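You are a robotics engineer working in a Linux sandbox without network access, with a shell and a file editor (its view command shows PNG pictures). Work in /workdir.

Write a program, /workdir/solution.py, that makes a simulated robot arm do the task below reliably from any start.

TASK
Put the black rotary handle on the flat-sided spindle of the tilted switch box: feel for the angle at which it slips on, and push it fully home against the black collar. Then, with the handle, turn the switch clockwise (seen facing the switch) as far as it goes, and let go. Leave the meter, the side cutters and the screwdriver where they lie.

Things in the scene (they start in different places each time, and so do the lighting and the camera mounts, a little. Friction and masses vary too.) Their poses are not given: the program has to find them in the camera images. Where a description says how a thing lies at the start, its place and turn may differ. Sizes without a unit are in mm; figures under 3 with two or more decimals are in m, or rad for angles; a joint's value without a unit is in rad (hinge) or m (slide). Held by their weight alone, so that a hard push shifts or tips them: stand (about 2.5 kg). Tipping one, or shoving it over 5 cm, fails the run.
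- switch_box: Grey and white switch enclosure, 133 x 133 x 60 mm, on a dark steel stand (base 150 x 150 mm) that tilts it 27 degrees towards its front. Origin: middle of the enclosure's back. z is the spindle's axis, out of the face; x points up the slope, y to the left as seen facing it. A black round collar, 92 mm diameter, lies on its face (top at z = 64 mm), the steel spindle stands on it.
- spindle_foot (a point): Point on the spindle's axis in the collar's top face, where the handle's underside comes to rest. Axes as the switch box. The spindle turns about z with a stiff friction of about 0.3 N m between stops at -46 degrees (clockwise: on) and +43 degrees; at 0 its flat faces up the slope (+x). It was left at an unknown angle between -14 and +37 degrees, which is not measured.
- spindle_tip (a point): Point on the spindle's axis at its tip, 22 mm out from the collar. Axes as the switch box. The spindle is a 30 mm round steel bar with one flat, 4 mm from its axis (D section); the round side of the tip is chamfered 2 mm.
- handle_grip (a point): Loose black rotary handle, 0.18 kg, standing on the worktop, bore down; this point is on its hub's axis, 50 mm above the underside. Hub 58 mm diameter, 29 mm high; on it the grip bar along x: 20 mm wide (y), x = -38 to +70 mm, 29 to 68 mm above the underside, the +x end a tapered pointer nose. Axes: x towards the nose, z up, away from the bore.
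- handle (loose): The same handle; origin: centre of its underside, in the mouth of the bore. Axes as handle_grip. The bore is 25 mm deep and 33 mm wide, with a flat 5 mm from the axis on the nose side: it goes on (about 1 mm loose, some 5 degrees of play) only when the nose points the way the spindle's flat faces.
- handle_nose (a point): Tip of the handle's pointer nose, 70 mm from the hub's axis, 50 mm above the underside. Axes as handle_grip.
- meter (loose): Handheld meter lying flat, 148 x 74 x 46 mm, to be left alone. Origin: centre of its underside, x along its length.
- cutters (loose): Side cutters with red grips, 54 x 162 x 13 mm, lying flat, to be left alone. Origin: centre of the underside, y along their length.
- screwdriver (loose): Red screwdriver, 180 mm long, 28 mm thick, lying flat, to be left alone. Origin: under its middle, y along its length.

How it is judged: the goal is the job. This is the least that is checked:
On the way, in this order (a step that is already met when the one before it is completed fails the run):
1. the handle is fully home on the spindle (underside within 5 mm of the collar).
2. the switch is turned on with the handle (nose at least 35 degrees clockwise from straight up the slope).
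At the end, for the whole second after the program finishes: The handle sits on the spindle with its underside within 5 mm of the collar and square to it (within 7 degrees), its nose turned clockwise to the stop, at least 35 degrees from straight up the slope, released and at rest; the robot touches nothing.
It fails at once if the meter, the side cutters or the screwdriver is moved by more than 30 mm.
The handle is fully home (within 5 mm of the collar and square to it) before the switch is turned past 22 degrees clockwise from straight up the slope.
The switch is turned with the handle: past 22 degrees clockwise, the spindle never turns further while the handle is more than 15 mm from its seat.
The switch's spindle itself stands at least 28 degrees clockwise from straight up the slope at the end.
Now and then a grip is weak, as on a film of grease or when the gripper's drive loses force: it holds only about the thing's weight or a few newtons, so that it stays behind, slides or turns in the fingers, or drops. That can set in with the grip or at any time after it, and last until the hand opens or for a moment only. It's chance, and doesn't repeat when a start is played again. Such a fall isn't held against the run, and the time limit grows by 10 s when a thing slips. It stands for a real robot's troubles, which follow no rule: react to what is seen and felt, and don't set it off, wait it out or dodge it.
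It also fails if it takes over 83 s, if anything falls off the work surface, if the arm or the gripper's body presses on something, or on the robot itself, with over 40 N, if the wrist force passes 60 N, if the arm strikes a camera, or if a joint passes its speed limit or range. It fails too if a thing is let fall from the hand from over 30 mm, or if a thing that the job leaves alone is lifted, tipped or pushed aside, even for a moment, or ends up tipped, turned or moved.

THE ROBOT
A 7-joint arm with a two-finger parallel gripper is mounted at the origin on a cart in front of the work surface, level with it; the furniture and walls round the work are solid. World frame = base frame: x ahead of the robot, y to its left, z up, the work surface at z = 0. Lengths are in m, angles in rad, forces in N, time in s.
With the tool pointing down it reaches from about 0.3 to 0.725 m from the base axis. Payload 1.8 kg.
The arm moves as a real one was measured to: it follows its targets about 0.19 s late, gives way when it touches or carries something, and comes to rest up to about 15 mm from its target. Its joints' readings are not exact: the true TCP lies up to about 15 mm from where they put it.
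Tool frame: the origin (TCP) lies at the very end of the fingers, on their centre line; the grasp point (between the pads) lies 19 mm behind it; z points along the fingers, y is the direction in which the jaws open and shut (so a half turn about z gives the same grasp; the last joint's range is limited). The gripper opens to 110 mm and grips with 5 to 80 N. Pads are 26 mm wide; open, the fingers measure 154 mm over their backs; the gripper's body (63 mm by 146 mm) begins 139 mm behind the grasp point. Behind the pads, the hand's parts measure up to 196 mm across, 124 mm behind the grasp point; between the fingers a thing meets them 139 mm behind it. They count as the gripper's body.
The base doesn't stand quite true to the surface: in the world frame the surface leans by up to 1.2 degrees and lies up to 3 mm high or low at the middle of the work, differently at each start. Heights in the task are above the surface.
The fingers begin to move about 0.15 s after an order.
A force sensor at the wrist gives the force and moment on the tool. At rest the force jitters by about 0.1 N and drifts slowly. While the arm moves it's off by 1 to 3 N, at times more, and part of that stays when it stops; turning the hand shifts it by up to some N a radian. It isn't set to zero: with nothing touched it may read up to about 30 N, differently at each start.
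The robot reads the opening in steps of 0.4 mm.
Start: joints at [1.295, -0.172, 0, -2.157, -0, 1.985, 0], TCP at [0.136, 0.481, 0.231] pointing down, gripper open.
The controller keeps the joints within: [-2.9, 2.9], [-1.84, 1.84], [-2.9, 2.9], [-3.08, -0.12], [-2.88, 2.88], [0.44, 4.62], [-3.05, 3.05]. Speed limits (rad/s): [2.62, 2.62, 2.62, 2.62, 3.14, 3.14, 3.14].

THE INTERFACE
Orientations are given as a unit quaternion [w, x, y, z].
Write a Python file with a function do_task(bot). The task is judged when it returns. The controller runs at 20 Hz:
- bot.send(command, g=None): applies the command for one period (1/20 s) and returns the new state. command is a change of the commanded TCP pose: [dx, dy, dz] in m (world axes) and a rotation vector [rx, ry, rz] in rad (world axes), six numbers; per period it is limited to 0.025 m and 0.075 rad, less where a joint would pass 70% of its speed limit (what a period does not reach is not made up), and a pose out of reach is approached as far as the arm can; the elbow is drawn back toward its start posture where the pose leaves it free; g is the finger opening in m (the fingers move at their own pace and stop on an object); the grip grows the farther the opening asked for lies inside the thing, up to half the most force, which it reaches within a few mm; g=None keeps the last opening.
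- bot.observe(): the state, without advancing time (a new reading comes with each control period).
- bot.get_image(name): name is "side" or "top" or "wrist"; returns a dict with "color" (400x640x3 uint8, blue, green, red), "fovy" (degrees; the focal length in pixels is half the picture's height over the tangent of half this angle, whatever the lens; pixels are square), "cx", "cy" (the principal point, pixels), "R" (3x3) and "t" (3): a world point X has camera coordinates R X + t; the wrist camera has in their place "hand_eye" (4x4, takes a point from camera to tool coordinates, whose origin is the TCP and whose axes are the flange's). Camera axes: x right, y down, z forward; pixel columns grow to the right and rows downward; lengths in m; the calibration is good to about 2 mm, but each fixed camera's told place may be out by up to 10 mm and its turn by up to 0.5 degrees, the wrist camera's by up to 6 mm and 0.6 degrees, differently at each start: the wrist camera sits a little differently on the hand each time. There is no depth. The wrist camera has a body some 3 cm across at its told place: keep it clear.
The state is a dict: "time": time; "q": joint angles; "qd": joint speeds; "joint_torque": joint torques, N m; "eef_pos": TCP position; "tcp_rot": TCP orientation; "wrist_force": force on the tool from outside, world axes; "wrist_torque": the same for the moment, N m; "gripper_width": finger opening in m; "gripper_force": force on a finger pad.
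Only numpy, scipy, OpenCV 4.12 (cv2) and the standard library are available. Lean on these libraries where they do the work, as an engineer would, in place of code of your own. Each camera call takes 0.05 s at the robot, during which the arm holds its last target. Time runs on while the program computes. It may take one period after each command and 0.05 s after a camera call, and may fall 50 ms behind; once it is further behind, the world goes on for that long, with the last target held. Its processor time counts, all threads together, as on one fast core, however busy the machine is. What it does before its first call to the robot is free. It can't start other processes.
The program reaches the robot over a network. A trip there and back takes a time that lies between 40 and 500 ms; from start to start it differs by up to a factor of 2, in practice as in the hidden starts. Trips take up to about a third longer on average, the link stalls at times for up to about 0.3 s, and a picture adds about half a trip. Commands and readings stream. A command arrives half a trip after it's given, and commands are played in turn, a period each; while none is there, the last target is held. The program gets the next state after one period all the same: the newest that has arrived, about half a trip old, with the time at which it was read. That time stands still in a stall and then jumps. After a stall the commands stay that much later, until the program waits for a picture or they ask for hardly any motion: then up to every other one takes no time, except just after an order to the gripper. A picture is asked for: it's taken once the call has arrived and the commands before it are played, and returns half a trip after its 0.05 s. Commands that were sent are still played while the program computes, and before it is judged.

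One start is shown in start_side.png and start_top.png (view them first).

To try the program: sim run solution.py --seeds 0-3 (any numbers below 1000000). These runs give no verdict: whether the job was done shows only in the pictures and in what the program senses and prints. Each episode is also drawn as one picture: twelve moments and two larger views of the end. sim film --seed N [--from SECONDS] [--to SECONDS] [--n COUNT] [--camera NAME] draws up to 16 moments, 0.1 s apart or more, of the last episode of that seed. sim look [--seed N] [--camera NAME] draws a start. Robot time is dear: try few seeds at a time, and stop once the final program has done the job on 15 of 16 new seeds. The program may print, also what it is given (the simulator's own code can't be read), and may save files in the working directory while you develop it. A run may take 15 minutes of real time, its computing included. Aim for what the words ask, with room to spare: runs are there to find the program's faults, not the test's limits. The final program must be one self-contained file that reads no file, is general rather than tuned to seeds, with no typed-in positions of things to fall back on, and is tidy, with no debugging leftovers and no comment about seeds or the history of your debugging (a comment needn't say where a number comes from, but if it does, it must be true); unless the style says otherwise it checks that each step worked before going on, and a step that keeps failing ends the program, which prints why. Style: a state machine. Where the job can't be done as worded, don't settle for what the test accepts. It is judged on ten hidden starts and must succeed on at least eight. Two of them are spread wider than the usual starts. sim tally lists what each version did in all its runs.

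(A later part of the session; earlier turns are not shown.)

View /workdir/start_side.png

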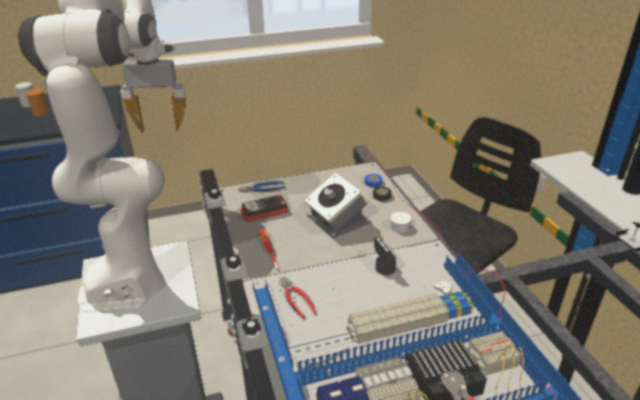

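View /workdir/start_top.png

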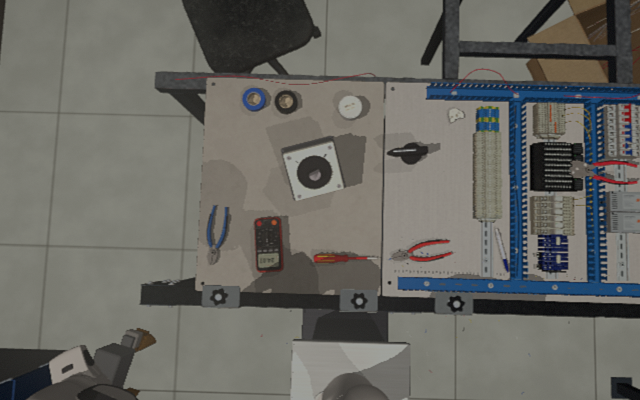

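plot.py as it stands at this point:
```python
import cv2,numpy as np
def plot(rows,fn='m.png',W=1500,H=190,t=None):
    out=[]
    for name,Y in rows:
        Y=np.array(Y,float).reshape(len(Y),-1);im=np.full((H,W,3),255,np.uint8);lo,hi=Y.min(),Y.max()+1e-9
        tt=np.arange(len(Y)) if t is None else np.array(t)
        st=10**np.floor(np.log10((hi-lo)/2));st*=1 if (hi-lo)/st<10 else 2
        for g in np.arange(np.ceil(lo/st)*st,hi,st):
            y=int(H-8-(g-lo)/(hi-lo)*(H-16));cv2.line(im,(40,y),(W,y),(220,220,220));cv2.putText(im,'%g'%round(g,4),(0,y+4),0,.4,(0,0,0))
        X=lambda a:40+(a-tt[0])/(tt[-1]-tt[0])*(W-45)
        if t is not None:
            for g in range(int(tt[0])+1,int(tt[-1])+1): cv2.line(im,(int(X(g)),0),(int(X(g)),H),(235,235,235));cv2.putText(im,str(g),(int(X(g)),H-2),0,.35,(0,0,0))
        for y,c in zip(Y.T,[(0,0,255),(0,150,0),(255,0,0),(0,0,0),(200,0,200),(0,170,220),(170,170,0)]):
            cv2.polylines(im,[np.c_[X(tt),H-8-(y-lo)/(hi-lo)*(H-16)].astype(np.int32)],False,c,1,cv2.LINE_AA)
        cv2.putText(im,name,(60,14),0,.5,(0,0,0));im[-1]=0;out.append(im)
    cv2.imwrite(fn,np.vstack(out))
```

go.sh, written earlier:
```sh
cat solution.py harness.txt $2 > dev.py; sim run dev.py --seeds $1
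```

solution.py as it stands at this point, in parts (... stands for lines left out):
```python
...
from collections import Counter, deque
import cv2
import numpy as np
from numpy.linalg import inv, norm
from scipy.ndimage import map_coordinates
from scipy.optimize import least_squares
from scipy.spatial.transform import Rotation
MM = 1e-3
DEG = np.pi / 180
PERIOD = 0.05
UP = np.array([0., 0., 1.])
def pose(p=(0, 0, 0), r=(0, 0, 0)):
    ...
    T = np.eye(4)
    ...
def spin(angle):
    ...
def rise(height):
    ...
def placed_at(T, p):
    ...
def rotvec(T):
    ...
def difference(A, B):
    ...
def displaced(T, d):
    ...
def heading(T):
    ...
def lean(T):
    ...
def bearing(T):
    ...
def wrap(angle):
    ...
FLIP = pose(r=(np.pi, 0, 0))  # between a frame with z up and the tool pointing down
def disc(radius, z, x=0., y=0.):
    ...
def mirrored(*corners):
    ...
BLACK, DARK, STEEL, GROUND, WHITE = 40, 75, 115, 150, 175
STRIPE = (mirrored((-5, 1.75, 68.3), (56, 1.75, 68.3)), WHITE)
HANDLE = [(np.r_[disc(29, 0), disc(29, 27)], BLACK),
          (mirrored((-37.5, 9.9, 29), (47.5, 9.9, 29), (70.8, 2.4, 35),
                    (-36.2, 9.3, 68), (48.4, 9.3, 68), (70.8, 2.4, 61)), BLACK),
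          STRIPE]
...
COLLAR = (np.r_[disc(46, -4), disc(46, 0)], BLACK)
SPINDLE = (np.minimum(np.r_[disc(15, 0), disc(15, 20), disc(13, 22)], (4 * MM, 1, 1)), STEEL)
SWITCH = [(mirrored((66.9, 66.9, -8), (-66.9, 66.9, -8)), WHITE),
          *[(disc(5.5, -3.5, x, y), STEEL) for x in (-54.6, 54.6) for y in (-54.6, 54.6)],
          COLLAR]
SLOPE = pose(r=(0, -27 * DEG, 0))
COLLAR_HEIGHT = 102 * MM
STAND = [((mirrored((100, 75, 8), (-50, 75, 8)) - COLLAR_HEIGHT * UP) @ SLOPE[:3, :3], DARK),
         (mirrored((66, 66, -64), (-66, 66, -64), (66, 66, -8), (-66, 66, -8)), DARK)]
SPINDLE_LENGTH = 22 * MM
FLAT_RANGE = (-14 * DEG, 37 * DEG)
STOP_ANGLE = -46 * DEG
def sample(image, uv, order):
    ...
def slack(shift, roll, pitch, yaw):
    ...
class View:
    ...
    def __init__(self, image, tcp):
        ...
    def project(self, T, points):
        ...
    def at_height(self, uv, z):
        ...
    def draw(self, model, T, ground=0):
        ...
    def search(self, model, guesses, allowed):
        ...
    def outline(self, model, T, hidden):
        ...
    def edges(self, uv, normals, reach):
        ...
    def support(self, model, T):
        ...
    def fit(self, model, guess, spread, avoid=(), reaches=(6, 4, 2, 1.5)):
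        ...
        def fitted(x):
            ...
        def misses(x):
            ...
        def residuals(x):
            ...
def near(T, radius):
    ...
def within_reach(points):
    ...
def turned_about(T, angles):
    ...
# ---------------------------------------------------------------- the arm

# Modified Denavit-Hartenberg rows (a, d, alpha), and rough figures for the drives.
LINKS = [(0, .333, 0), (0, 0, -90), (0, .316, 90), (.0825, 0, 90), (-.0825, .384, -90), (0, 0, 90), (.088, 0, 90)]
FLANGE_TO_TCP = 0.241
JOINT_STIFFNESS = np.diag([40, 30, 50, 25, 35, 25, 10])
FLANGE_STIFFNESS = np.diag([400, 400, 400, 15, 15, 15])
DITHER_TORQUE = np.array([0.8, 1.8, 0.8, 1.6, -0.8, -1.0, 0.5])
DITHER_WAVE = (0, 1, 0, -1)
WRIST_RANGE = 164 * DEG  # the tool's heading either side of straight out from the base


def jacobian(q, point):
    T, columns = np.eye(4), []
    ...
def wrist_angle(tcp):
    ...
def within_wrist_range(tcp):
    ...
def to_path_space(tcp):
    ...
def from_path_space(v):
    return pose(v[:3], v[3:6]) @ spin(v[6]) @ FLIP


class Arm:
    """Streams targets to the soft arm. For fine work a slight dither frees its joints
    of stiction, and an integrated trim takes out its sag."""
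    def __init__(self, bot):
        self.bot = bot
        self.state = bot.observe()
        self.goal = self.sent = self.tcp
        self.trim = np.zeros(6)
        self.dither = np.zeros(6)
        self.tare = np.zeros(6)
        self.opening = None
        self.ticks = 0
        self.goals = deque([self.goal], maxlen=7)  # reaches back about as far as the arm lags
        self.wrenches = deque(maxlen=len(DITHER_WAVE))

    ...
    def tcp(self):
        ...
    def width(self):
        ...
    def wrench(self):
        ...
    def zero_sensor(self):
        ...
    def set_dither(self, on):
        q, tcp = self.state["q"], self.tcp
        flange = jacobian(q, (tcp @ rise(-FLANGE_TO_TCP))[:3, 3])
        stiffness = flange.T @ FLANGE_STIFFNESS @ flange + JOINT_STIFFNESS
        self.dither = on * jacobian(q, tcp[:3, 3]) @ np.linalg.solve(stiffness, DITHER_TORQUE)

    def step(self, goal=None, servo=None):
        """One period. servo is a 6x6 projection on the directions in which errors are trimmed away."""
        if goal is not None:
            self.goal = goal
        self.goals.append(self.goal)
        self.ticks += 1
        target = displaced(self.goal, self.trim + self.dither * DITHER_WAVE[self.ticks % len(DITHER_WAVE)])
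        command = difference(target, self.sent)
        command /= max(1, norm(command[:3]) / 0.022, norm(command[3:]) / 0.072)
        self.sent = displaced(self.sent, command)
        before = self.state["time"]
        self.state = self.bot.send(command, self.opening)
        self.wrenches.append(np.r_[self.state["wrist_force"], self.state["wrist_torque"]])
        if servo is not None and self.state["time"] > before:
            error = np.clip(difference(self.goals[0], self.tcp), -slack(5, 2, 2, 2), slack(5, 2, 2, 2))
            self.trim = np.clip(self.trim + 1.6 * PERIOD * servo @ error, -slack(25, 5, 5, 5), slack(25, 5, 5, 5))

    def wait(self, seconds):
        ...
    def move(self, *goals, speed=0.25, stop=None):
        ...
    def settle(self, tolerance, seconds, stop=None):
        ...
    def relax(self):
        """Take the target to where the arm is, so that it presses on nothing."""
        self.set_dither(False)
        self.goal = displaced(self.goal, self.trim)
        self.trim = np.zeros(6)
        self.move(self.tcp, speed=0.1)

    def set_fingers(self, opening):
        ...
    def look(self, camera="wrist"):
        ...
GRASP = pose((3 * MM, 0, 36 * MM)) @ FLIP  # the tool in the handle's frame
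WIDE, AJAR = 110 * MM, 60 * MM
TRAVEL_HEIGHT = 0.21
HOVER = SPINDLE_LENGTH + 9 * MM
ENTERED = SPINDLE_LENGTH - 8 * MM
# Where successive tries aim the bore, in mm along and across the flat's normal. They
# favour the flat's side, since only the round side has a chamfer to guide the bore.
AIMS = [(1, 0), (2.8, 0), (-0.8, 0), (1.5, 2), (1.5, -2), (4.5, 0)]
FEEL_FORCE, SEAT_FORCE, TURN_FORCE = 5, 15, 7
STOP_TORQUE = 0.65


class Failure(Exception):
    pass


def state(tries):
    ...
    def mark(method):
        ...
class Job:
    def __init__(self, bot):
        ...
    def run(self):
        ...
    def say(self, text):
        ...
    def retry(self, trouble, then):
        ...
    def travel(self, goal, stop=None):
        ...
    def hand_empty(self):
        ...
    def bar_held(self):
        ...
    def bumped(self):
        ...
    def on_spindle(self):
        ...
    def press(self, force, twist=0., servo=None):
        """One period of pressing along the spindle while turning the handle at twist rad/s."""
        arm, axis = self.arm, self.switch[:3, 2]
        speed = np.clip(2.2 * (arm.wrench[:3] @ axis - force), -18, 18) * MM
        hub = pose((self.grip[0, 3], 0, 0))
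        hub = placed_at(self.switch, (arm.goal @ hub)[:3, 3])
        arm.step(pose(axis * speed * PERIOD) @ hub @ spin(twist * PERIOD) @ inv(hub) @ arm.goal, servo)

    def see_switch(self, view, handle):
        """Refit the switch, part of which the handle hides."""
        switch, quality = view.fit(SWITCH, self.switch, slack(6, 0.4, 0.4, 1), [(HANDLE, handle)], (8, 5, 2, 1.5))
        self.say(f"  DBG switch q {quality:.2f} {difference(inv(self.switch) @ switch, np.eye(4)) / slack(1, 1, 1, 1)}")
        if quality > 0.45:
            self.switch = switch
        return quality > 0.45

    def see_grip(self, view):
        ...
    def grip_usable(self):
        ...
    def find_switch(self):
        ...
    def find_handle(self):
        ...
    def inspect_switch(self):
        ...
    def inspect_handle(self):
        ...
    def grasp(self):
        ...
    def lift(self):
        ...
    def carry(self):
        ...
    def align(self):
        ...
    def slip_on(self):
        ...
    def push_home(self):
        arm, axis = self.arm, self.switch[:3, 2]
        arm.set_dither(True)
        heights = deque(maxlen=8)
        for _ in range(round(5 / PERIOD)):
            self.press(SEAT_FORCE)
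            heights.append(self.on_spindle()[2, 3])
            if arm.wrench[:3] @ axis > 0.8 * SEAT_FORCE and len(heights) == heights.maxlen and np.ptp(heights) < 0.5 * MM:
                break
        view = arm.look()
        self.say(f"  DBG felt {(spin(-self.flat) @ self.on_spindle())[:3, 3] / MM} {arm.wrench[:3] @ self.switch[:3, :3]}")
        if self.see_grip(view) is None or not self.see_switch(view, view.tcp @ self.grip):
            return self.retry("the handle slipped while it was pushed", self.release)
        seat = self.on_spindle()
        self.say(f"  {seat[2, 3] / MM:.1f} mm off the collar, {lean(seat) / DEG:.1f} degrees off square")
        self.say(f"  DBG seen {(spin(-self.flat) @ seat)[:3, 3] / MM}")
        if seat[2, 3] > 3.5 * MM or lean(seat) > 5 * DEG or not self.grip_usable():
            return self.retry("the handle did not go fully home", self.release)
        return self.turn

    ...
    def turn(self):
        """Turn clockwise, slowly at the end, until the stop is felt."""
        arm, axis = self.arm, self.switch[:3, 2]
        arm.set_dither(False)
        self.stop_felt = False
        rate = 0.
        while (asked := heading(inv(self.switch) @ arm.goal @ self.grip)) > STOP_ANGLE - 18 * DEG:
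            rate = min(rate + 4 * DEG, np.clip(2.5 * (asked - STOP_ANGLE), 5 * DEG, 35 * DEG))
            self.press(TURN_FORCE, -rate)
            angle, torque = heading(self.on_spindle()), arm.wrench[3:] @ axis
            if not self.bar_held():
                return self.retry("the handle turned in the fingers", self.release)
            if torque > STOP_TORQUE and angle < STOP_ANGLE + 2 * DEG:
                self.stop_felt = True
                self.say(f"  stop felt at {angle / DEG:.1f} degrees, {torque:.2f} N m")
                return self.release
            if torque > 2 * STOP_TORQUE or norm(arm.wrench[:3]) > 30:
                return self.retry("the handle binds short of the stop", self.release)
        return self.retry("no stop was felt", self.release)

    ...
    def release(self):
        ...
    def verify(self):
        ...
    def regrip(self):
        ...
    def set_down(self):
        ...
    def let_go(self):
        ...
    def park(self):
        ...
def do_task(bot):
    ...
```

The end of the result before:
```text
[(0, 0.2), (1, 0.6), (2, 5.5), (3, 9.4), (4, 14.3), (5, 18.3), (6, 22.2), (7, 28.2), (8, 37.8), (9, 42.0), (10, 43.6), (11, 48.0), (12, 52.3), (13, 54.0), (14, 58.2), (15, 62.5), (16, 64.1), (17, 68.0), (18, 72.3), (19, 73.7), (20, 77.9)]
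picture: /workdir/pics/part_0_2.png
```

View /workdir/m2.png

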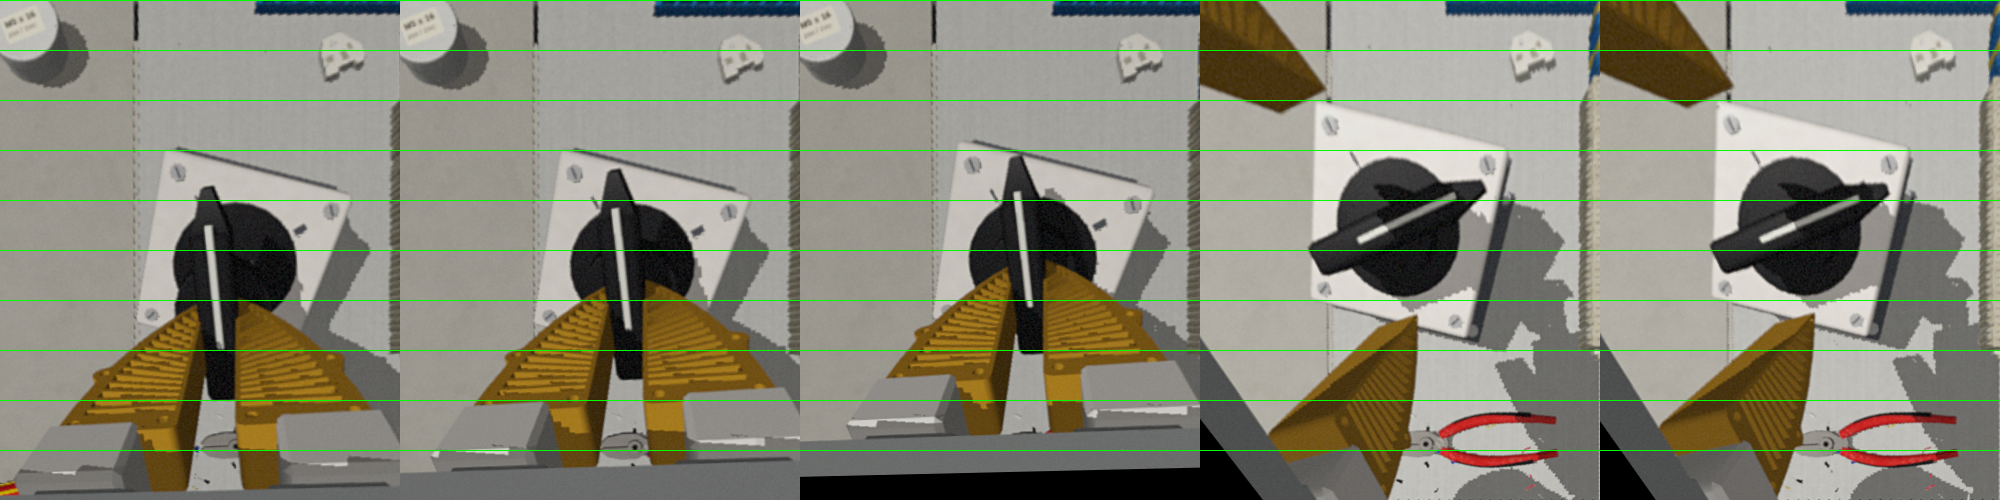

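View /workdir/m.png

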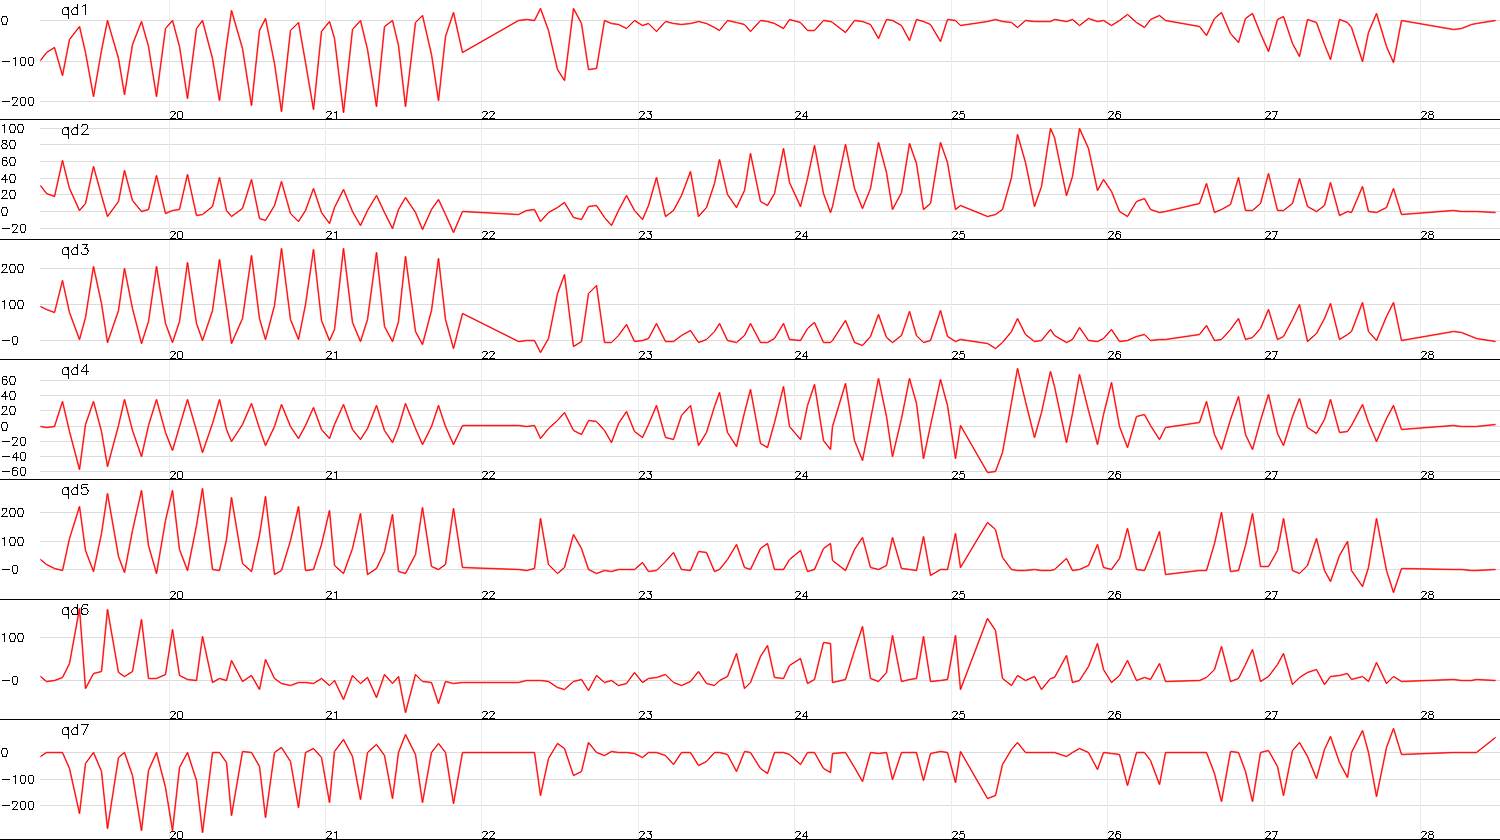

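```bash
cd /workdir; python3 - <<'E'
s=open('solution.py').read()
def R(a,b):
    global s
    assert s.count(a)==1,a
    s=s.replace(a,b)
R("[0.8, 1.8, 0.8, 1.6, -0.8, -1.0, 0.5]","[0.6, 1.7, 0.6, 1.3, -0.7, -1.4, 0.4]")
R('''            error = np.clip(difference(self.goals[0], self.tcp), -slack(5, 2, 2, 2), slack(5, 2, 2, 2))
            self.trim = np.clip(self.trim + 1.6 * PERIOD * servo @ error, -slack(25, 5, 5, 5), slack(25, 5, 5, 5))
''','''            limit = slack(6, 2, 2, 2)
            change = 0.5 * (np.clip(difference(self.goals[0], self.tcp), -limit, limit) - self.error)
            self.error += change
            self.trim = np.clip(self.trim + servo @ (0.6 * change + 1.8 * PERIOD * self.error), -4 * limit, 4 * limit)
''')
R('''        self.dither = np.zeros(6)
''','''        self.error = np.zeros(6)
        self.dither = np.zeros(6)
''')
R('''        self.trim = np.zeros(6)
        self.move(self.tcp''','''        self.trim, self.error = np.zeros((2, 6))
        self.move(self.tcp''')
R("and an integrated trim takes out","and a PI trim takes out")
R("= 5, 15, 7\nSTOP_TORQUE = 0.65","= 4.5, 10, 4\nRUNNING_TORQUE, STOP_RISE, MOST_TORQUE = 0.42, 0.15, 1.2")
R('''    def see_switch(''','''    def ride_spindle(self):
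        """Let the target follow the spindle sideways, leaning down the slope so as not to shove the stand."""
        offset = self.switch[:3, :3].T @ (self.arm.tcp[:3, 3] - self.arm.goal[:3, 3]) - (6 * MM, 0, 0)
        self.arm.goal = pose(1.5 * PERIOD * self.switch[:3, :2] @ offset[:2]) @ self.arm.goal

    def see_switch(''')
R('''            self.press(SEAT_FORCE)
''','''            if arm.wrench[:3] @ axis > 2:
                self.ride_spindle()
            if self.on_spindle()[2, 3] < 3 * MM:
                arm.set_dither(False)
            self.press(SEAT_FORCE)
''')
a=s.index("        rate = 0.\n");b=s.index('''                return self.retry("the handle binds''')
s=s[:a]+'''        rate, running, recent = 0., RUNNING_TORQUE, deque()
        while (asked := heading(inv(self.switch) @ arm.goal @ self.grip)) > STOP_ANGLE - 28 * DEG:
            rate = min(rate + 4 * DEG, np.clip(2.5 * (asked - STOP_ANGLE + 8 * DEG), 5 * DEG, 30 * DEG))
            self.ride_spindle()
            self.press(TURN_FORCE, -rate)
            angle, torque = heading(self.on_spindle()), arm.wrench[3:] @ axis
            recent.append((angle, torque))
            while recent[0][0] > angle + 3 * DEG:
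                running = max(RUNNING_TORQUE, recent.popleft()[1])
            if not self.bar_held():
                return self.retry("the handle turned in the fingers", self.release)
            if torque > running + STOP_RISE and angle < STOP_ANGLE:
                self.stop_felt = True
                self.say(f"  stop felt at {angle / DEG:.1f} degrees, {torque:.2f} N m")
                return self.release
            if torque > MOST_TORQUE or norm(arm.wrench[:3]) > 30:
'''+s[b:]
R('''        q, tcp = self.state["q"], self.tcp
''','''        if not on:
            self.dither = np.zeros(6)
            return
        q, tcp = self.state["q"], self.tcp
''')
R("on * jacobian","jacobian")
open('solution.py','w').write(s)
E
sh go.sh 2-5 > o.txt; grep -vE 's  (find_|inspect_|grasp|lift|carry|verify)' o.txt
```

```text
seed 2: ran (36.77 s, 1.29 s of it while the program computed)
  peaks (forces smoothed over 0.04 s; joint_speed as a share of its limit): {'wrist_N': 9.53, 'joint_speed': 0.44}
  printed:
      0.2 s    DBG 0.85 [ 565.9 -164.   102. ] -15
      0.6 s    DBG 0.73 [554.2 109.2   0. ] -156
      5.5 s    DBG q 0.93 1.00 [ 560.7 -168.7  101. ] [ 0.7 -0.8 -0.3] rough 16
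      5.5 s    the flat faces about 21 degrees
      9.5 s    DBG 0.83 q 0.98 [558.4 107.2   2.4] -155
     14.3 s    DBG q 0.98 [-3.2  1.1 35.7] exp [-2.3  0.  35.6] [-0.1 -0.3  0.6] 40.0
     17.9 s  align
     18.3 s    DBG stripe q 1.00 drift 0.90
     18.3 s    DBG switch q 0.94 [ 0.8 -3.6 -0.9 -0.2 -0.6 -0. ]
     20.5 s    DBG settled True [ 0.2 -0.4 -0.9 -0.1  0.1  0.1]
     20.9 s    DBG stripe q 1.00 drift 0.94
     20.9 s    DBG switch q 0.93 [-0.2  1.  -0.2  0.2  0.1 -0.2]
     22.5 s    DBG settled True [-0.3 -0.2 -0.4 -0.   0.1  0. ]
     22.5 s  slip_on
     25.0 s    slipped on at 21 degrees
     25.0 s    DBG touched 0 [ 0.9  0.6 13.8]
     25.0 s  push_home
     26.6 s    DBG felt [ 1.1 -0.6  1.6] [-2.   0.9  8.9]
     26.6 s    DBG stripe q 1.00 drift 0.58
     26.6 s    DBG switch q 0.90 [-0.6  0.4  0.4 -0.2  0.1  0.1]
     26.6 s    1.2 mm off the collar, 0.2 degrees off square
     26.6 s    DBG seen [ 1.6 -1.2  1.2]
     26.6 s  turn
     32.3 s    stop felt at -62.1 degrees, 0.58 N m
     32.3 s  release
     35.4 s    DBG switch q 0.94 [ 1.   7.1 -1.2 -0.   0.5 -1.5]
     35.4 s    DBG q 0.95 [ 0.4 -0.6  1.9]
     35.4 s    nose at -56.2 degrees, 1.9 mm off the collar, 0.5 degrees off square
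     35.4 s  done: the handle is home and the switch is on
    rec 72389 weak [] []
seed 3: ran (101.92 s, 2.03 s of it while the program computed)
  peaks (forces smoothed over 0.04 s; joint_speed as a share of its limit): {'wrist_N': 12.41, 'joint_speed': 0.48}
  printed:
      0.1 s    DBG 0.89 [539.6 156.9 102. ] 3
      0.5 s    DBG 0.83 [ 601.8 -206.2    0. ] 69
      4.3 s    DBG q 0.93 1.00 [544.6 167.3 108.1] [ 0.6 -2.  -0.3] rough -14
      4.3 s    the flat faces about -9 degrees
      8.0 s    DBG 0.81 q 0.98 [ 604.2 -209.4    4. ] 67
     12.9 s    DBG q 0.98 [-2.  -0.5 35.5] exp [-2.9  0.  35.8] [ 0.1 -0.2 -0.1] 23.3
     15.7 s  align
     16.1 s    DBG stripe q 0.91 drift 1.98
     16.1 s    DBG regrip q 0.92 [-10.2  -0.4  -2.8  -0.1  11.    0. ]
     16.1 s    trouble: the handle has slipped in the fingers
     16.1 s  set_down
     20.4 s  let_go
     23.1 s    DBG 0.79 q 0.96 [ 591.5 -221.2    3.9] 67
     27.8 s    DBG q 0.97 [-1.7 -0.5 36.1] exp [-3.   0.  35.9] [ 0.1  0.1 -0.1] 40.0
     30.7 s  align
     30.9 s    DBG stripe q 1.00 drift 0.68
     30.9 s    DBG switch q 0.95 [ 0.2 -2.2 -2.1  0.2  0.  -0.1]
     32.9 s    DBG settled True [-0.2 -0.  -1.   0.1  0.2 -0.1]
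     33.1 s    DBG stripe q 1.00 drift 0.66
     33.1 s    DBG switch q 0.96 [-1.9  2.  -0.6  0.6 -0.3  0. ]
     35.1 s    DBG settled True [-0.5  0.1  0.  -0.   0.   0. ]
     35.1 s  slip_on
     37.8 s    slipped on at -9 degrees
     37.8 s    DBG touched 0 [-0.1  0.3 14. ]
     37.8 s  push_home
     39.7 s    DBG felt [3.  2.3 2.4] [-1.2  0.1 11.1]
     39.7 s    DBG stripe q 1.00 drift 0.71
     39.7 s    DBG switch q 0.97 [ 1.2 -0.4 -0.3  0.3 -0.4  0.2]
     39.7 s    2.7 mm off the collar, 0.7 degrees off square
     39.7 s    DBG seen [1.7 2.5 2.7]
     39.7 s  turn
     46.1 s    trouble: no stop was felt
     46.1 s  release
     48.7 s    DBG switch q 0.94 [ 3.2  1.5  1.  -3.9  0.  -6.5]
     48.7 s    DBG q 0.96 [-0.2 -0.6  1. ]
     48.7 s    nose at -54.0 degrees, 1.0 mm off the collar, 0.6 degrees off square
     48.7 s    trouble: the switch is not at its stop
     48.7 s  regrip
     53.0 s    DBG stripe q 1.00 drift 2.16
     53.0 s    DBG regrip q 0.92 [-1.1 -0.2  0.7  0.1 -0.1  0.1]
     53.0 s  push_home
     55.3 s    DBG felt [-0.4 -1.9 -7.4] [-0.1  0.4 10.1]
     55.3 s    DBG stripe q 0.97 drift 1.57
     55.3 s    DBG regrip q 0.88 [-3.6  0.6 -1.2 -0.6  3.1 -0.3]
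     55.3 s    DBG switch q 0.96 [-2.3  0.4  1.  -0.7  0.1  0.2]
     55.3 s    -9.6 mm off the collar, 1.5 degrees off square
     55.3 s    DBG seen [-0.1  1.2 -9.6]
     55.3 s  turn
     59.4 s    trouble: no stop was felt
     59.4 s  release
     62.1 s    DBG switch q 0.92 [ 2.3  0.5 -0.5 -0.9 -0.1 -2.2]
     62.1 s    DBG q 0.94 [ 1.2 -1.9  0.6]
     62.1 s    nose at -56.2 degrees, 0.6 mm off the collar, 1.9 degrees off square
     62.1 s    trouble: the switch is not at its stop
     62.1 s  regrip
     66.6 s    DBG stripe q 1.00 drift 0.94
     66.6 s  push_home
     68.1 s    DBG felt [ 2.7 -2.2 -0.4] [-2.5  1.   8.8]
     68.1 s    DBG stripe q 1.00 drift 0.99
     68.1 s    DBG switch q 0.93 [-1.3 -0.   0.2 -0.3  0.1  0.1]
     68.1 s    -0.6 mm off the collar, 3.1 degrees off square
     68.1 s    DBG seen [ 4.1 -2.  -0.6]
     68.1 s  turn
     71.7 s    trouble: no stop was felt
     71.7 s  release
     74.7 s    DBG switch q 0.94 [ 2.5 -1.3 -0.8 -2.9 -0.1 -6.6]
     74.7 s    DBG q 0.95 [ 0.2 -1.2  0.7]
     74.7 s    nose at -54.2 degrees, 0.7 mm off the collar, 1.3 degrees off square
     74.7 s    trouble: the switch is not at its stop
     74.7 s  regrip
     79.0 s    DBG stripe q 1.00 drift 0.95
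     79.0 s  push_home
     80.3 s    DBG felt [ 2.3 -1.4 -0.3] [-2.9  0.7  9.4]
     80.3 s    DBG stripe q 1.00 drift 0.80
     80.3 s    DBG switch q 0.97 [-1.  -0.3  0.2 -0.3  0.1  0. ]
     80.3 s    -0.6 mm off the collar, 2.2 degrees off square
     80.3 s    DBG seen [ 3.2 -0.9 -0.6]
     80.3 s  turn
     84.2 s    trouble: no stop was felt
     84.2 s  release
     87.1 s    DBG switch q 0.94 [ 2.1 -0.8 -0.9 -3.  -0.2 -6.4]
     87.1 s    DBG q 0.95 [ 0.1 -1.   1.1]
     87.1 s    nose at -54.0 degrees, 1.1 mm off the collar, 0.8 degrees off square
     87.1 s    trouble: the switch is not at its stop
     87.1 s  regrip
     91.5 s    DBG stripe q 1.00 drift 1.05
     91.5 s    DBG regrip q 0.95 [-0.6 -0.6  0.8  0.1  0.4  0. ]
     91.5 s  push_home
     93.3 s    DBG felt [ 1.1 -0.1  0.7] [-2.   0.1  8.1]
     93.3 s    DBG stripe q 1.00 drift 0.52
     93.3 s    DBG switch q 0.96 [-0.9 -0.3  0.5 -0.4 -0.   0.1]
     93.3 s    0.2 mm off the collar, 1.5 degrees off square
     93.3 s    DBG seen [2.  0.4 0.2]
     93.3 s  turn
     97.3 s    trouble: no stop was felt
     97.3 s  release
    100.1 s    DBG switch q 0.93 [ 2.  -0.2 -0.9 -2.8 -0.1 -6.5]
    100.1 s    DBG q 0.94 [-0.1 -1.1  1.2]
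    100.1 s    nose at -53.4 degrees, 1.2 mm off the collar, 1.0 degrees off square
    100.1 s    trouble: the switch is not at its stop
    100.5 s  giving up: regrip was tried 4 times; last trouble: the switch is not at its stop
    rec 24344 weak [(12.2, 23.3), (12.3, 23.3)] [(59.7, 23.8)]
seed 4: ran (44.2 s, 1.43 s of it while the program computed)
  peaks (forces smoothed over 0.04 s; joint_speed as a share of its limit): {'wrist_N': 10.96, 'joint_speed': 0.38}
  printed:
      0.1 s    DBG 0.86 [ 617.6 -139.9  102. ] -15
      0.5 s    DBG 0.84 [635.2 155.    0. ] 135
      5.5 s    DBG q 0.80 0.99 [ 637.8 -143.6  106. ] [ 0.  -1.1 -0. ] rough 11
      5.5 s    the flat faces about 13 degrees
      9.4 s    DBG 0.82 q 0.98 [654.7 144.6   0.9] 136
     14.2 s    DBG q 0.98 [-1.3 -0.5 35.2] exp [-2.7  0.  35.9] [ 0.3 -0.1 -0.4] 40.1
     17.5 s  align
     17.7 s    DBG stripe q 1.00 drift 1.00
     17.7 s    DBG switch q 0.90 [-0.3 -2.3 -2.2 -0.2  0.1  0.1]
     20.6 s    DBG settled True [ 0.2  0.1 -0.9  0.   0.1 -0. ]
     20.9 s    DBG stripe q 1.00 drift 0.97
     20.9 s    DBG switch q 0.90 [-1.2 -0.1  0.1 -0.3  0.1  0.1]
     22.1 s    DBG settled True [ 0.1  0.5  0.1  0.1 -0.  -0. ]
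     22.1 s  slip_on
     24.5 s    slipped on at 13 degrees
     24.5 s    DBG touched 0 [ 0.5  0.2 13.6]
     24.5 s  push_home
     25.7 s    DBG felt [ 3.2 -0.6  3.9] [-1.9  0.1  9.7]
     25.7 s    DBG stripe q 1.00 drift 0.34
     25.7 s    DBG switch q 0.89 [ 0.6  0.3  0.3 -0.2  0.2  0.1]
     25.7 s    3.5 mm off the collar, 0.5 degrees off square
     25.7 s    DBG seen [ 2.6 -0.7  3.5]
     25.7 s    trouble: the handle did not go fully home
     25.7 s  release
     28.4 s    DBG switch q 0.80 [-0.  -1.   0.3 -0.2  1.5  0. ]
     28.4 s    DBG q 0.95 [-1.7 -0.5  2.6]
     28.4 s    nose at 13.7 degrees, 2.6 mm off the collar, 0.4 degrees off square
     28.4 s    trouble: the switch is not at its stop
     28.4 s  regrip
     32.6 s    DBG stripe q 1.00 drift 2.27
     32.6 s    DBG regrip q 0.93 [-1.3 -0.1  0.5  0.1  0.2  0.2]
     32.6 s  push_home
     33.8 s    DBG felt [-1.4 -0.2  3.1] [-1.3 -0.4  8.6]
     33.8 s    DBG stripe q 1.00 drift 0.62
     33.8 s    DBG switch q 0.89 [-0.2  0.7 -0.3 -0.1 -0.7 -0. ]
     33.8 s    3.4 mm off the collar, 0.2 degrees off square
     33.8 s    DBG seen [-1.4 -1.   3.4]
     33.8 s  turn
     40.1 s    stop felt at -65.1 degrees, 0.58 N m
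     40.1 s  release
     42.8 s    DBG switch q 0.82 [ 1.3 -0.3  0.4 -0.9 -0.8 -3.6]
     42.8 s    DBG q 0.96 [ 0.  -1.   1.8]
     42.8 s    nose at -55.0 degrees, 1.8 mm off the collar, 0.4 degrees off square
     42.8 s  done: the handle is home and the switch is on
    rec 4690 weak [] []
seed 5: stopped at 83.00 s: out of time (83.0 s, 1.64 s of it while the program computed)
  peaks (forces smoothed over 0.04 s; joint_speed as a share of its limit): {'wrist_N': 11.45, 'joint_speed': 0.52}
  printed:
      0.1 s    DBG 0.87 [535.3 161.9 102. ] -6
      0.5 s    DBG 0.84 [ 571.8 -175.7    0. ] 66
      4.2 s    DBG q 0.92 1.00 [549.4 162.2 108. ] [ 0.9 -1.4 -0.5] rough 36
      4.2 s    the flat faces about 36 degrees
      7.7 s    DBG 0.66 q 0.97 [ 582.3 -184.4   -3.5] 63
     12.7 s    DBG q 0.98 [-3.5  1.2 36.1] exp [-3.5  0.  36.2] [-0.1 -0.4  0.1] 40.0
     15.5 s  align
     15.7 s    DBG stripe q 1.00 drift 0.35
     15.7 s    DBG switch q 0.95 [ 0.8 -1.  -1.  -0.2  0.  -0. ]
     17.9 s    DBG settled True [-0.1  0.2 -0.7 -0.   0.1 -0.1]
     18.1 s    DBG stripe q 1.00 drift 0.46
     18.1 s    DBG switch q 0.94 [-2.2  1.7  0.3  0.   0.4 -0. ]
     19.0 s    DBG settled True [ 0.3  0.6 -0.4  0.1  0.  -0.1]
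     19.2 s    DBG stripe q 1.00 drift 0.43
     19.2 s    DBG switch q 0.96 [ 1.2 -0.3  0.2  0.1  0.   0.1]
     20.7 s    DBG settled True [ 0.5  0.3 -0.2  0.1 -0.   0. ]
     20.7 s  slip_on
     23.1 s    slipped on at 36 degrees
     23.1 s    DBG touched 0 [ 1.  -0.1 13.7]
     23.1 s  push_home
     24.6 s    DBG felt [1.6 0.6 1.3] [-2.6 -0.   8.5]
     24.6 s    DBG stripe q 1.00 drift 0.50
     24.6 s    DBG switch q 0.94 [-0.8  0.1  0.1 -0.3  0.1 -0.1]
     24.6 s    1.2 mm off the collar, 0.7 degrees off square
     24.6 s    DBG seen [2.1 0.1 1.2]
     24.6 s  turn
     32.5 s    trouble: no stop was felt
     32.5 s  release
     35.1 s    DBG switch q 0.85 [-0.2  1.  -2.2 -2.9  0.1 -7.8]
     35.1 s    DBG q 0.95 [ 0.  -0.8  1.4]
     35.1 s    nose at -53.2 degrees, 1.4 mm off the collar, 0.9 degrees off square
     35.1 s    trouble: the switch is not at its stop
     35.1 s  regrip
     39.6 s    DBG stripe q 1.00 drift 0.56
     39.6 s  push_home
     40.8 s    DBG felt [ 0.1 -1.5  2.9] [-2.1  0.3  8.4]
     40.8 s    DBG stripe q 1.00 drift 0.48
     40.8 s    DBG switch q 0.92 [ 0.1  0.2  1.  -0.5 -0.1  0.1]
     40.8 s    1.9 mm off the collar, 1.7 degrees off square
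     40.8 s    DBG seen [-0.1 -1.6  1.9]
     40.8 s  turn
     45.0 s    trouble: no stop was felt
     45.0 s  release
     47.7 s    DBG switch q 0.84 [ 1.  -0.7 -0.8 -2.7  0.2 -5.8]
     47.7 s    DBG q 0.96 [ 0.3 -1.3  1.1]
     47.7 s    nose at -53.8 degrees, 1.1 mm off the collar, 1.4 degrees off square
     47.7 s    trouble: the switch is not at its stop
     47.7 s  regrip
     52.0 s    DBG stripe q 1.00 drift 0.76
     52.0 s  push_home
     53.2 s    DBG felt [ 0.5 -1.8  0. ] [-1.8 -0.8  8.6]
     53.2 s    DBG stripe q 1.00 drift 1.02
     53.2 s    DBG regrip q 0.97 [-1.  -0.6  1.1 -0.4  1.6  0.1]
     53.2 s    DBG switch q 0.91 [ 0.1 -0.3  0.4 -0.4 -0.3  0.1]
     53.2 s    0.7 mm off the collar, 0.7 degrees off square
     53.2 s    DBG seen [-0.  -0.4  0.7]
     53.2 s  turn
     57.4 s    trouble: no stop was felt
     57.4 s  release
     60.2 s    DBG switch q 0.89 [ 0.5 -0.2 -0.9 -3.1  0.1 -6.9]
     60.2 s    DBG q 0.95 [ 0.3 -0.9  1.1]
     60.2 s    nose at -53.6 degrees, 1.1 mm off the collar, 1.0 degrees off square
     60.2 s    trouble: the switch is not at its stop
     60.2 s  regrip
     64.5 s    DBG stripe q 1.00 drift 1.06
     64.5 s    DBG regrip q 0.96 [-0.3  0.5  0.9  0.   0.8  0. ]
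     64.5 s  push_home
     66.1 s    DBG felt [ 1.2 -0.8  1. ] [-1.2 -0.9  9. ]
     66.1 s    DBG stripe q 1.00 drift 0.75
     66.1 s    DBG switch q 0.92 [ 0.2 -0.2  0.5 -0.5 -0.3  0.1]
     66.1 s    0.4 mm off the collar, 1.1 degrees off square
     66.1 s    DBG seen [ 1.2 -0.5  0.4]
     66.1 s  turn
     70.2 s    trouble: no stop was felt
     70.2 s  release
     73.0 s    DBG switch q 0.89 [ 0.7  0.6 -0.8 -3.   0.2 -6.6]
     73.0 s    DBG q 0.96 [ 0.1 -1.2  1.3]
     73.0 s    nose at -53.2 degrees, 1.3 mm off the collar, 1.0 degrees off square
     73.0 s    trouble: the switch is not at its stop
     73.0 s  regrip
     77.4 s    DBG stripe q 1.00 drift 0.97
     77.4 s  push_home
     78.9 s    DBG felt [ 0.6 -1.3  0.5] [-0.7 -1.3  8.7]
     78.9 s    DBG stripe q 1.00 drift 1.22
     78.9 s    DBG regrip q 0.95 [-0.7 -0.1  0.7 -0.1  1.5 -0. ]
     78.9 s    DBG switch q 0.92 [ 0.3 -0.5  0.5 -0.5 -0.3  0.1]
     78.9 s    0.7 mm off the collar, 1.2 degrees off square
     78.9 s    DBG seen [ 0.5 -0.1  0.7]
     78.9 s  turn
    rec 81374 weak [(42.7, 20.1), (42.7, 16.7)] [(43.2, 16.2)]
seed 2 drawn, picture: /workdir/pics/film_9_2.png
seed 3 drawn, picture: /workdir/pics/film_9_3.png
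seed 4 drawn, picture: /workdir/pics/film_9_4.png
seed 5 drawn, picture: /workdir/pics/film_9_5.png
4 run
```

```bash
cd /workdir; python3 - <<'E'
import pickle,kin
from solution import *
from plot import plot
out=[]
for n,a,b in ((72389,26.6,32.6),(24344,39.7,46.1),(4690,33.8,40.3),(81374,24.6,32.5),(81374,40.8,45)):
    log,ims=pickle.load(open(f'data/r{n}.pkl','rb'))
    L=[l for l in log if a<l[0]['time']<b];S=L[1][3];G=L[1][4];R=S[:3,:3]
    ang=[-heading(inv(S)@kin.pose(l[0])@G)/DEG for l in L];ang[-1]=max(ang)
    plot([('Tz',[(l[0]['wrist_torque']-l[5][3:])@R[:,2] for l in L]),('F',[(l[0]['wrist_force']-l[5][:3])@R for l in L])],t=ang,H=130,W=1800);out.append(cv2.imread('m.png'))
cv2.imwrite('m.png',np.vstack(out))
log,ims=pickle.load(open(f'data/r24344.pkl','rb'))
I=[x[1]['color'] for x in ims if min(abs(x[2]['time']-t) for t in (12.9,16.1,53,55.3))<.15]
cv2.imwrite('m2.png',np.hstack([cv2.resize(cv2.convertScaleAbs(i[110:320,220:380],alpha=1.4),None,fx=3,fy=3,interpolation=cv2.INTER_CUBIC) for i in I]))
for l in log:
    if 11<l[0]['time']<16.5 or 52<l[0]['time']<60:
        if round(l[0]['time']*20)%8==0: print(round(l[0]['time'],1),round(l[0]['gripper_force'],1),round(l[0]['gripper_width']*1e3,1),end=' | ')
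E
```

View /workdir/m.png

View /workdir/m2.png

```text
11.2 0.0 59.6 | 11.6 24.4 18.8 | 12.0 23.3 18.8 | 12.4 23.3 18.8 | 13.2 23.3 18.8 | 13.2 23.3 18.8 | 13.6 23.3 18.4 | 14.0 23.3 18.4 | 14.4 23.3 18.4 | 14.4 23.3 18.4 | 14.8 40.0 17.7 | 15.2 40.0 17.7 | 15.2 40.0 17.7 | 15.6 40.0 17.7 | 16.4 40.0 17.7 | 52.4 0.0 50.8 | 52.8 40.0 18.0 | 53.2 40.0 18.0 | 53.6 24.2 18.8 | 54.0 23.8 18.8 | 54.4 24.4 18.8 | 54.8 24.0 19.1 | 55.6 23.8 19.1 | 56.0 23.8 19.1 | 56.4 23.8 19.1 | 56.8 23.8 19.1 | 57.2 23.8 19.1 | 57.6 23.8 19.1 | 58.0 23.8 19.1 | 58.4 23.8 19.5 | 58.8 23.8 19.9 | 59.2 23.7 20.2 | 59.6 23.8 20.2 |
```

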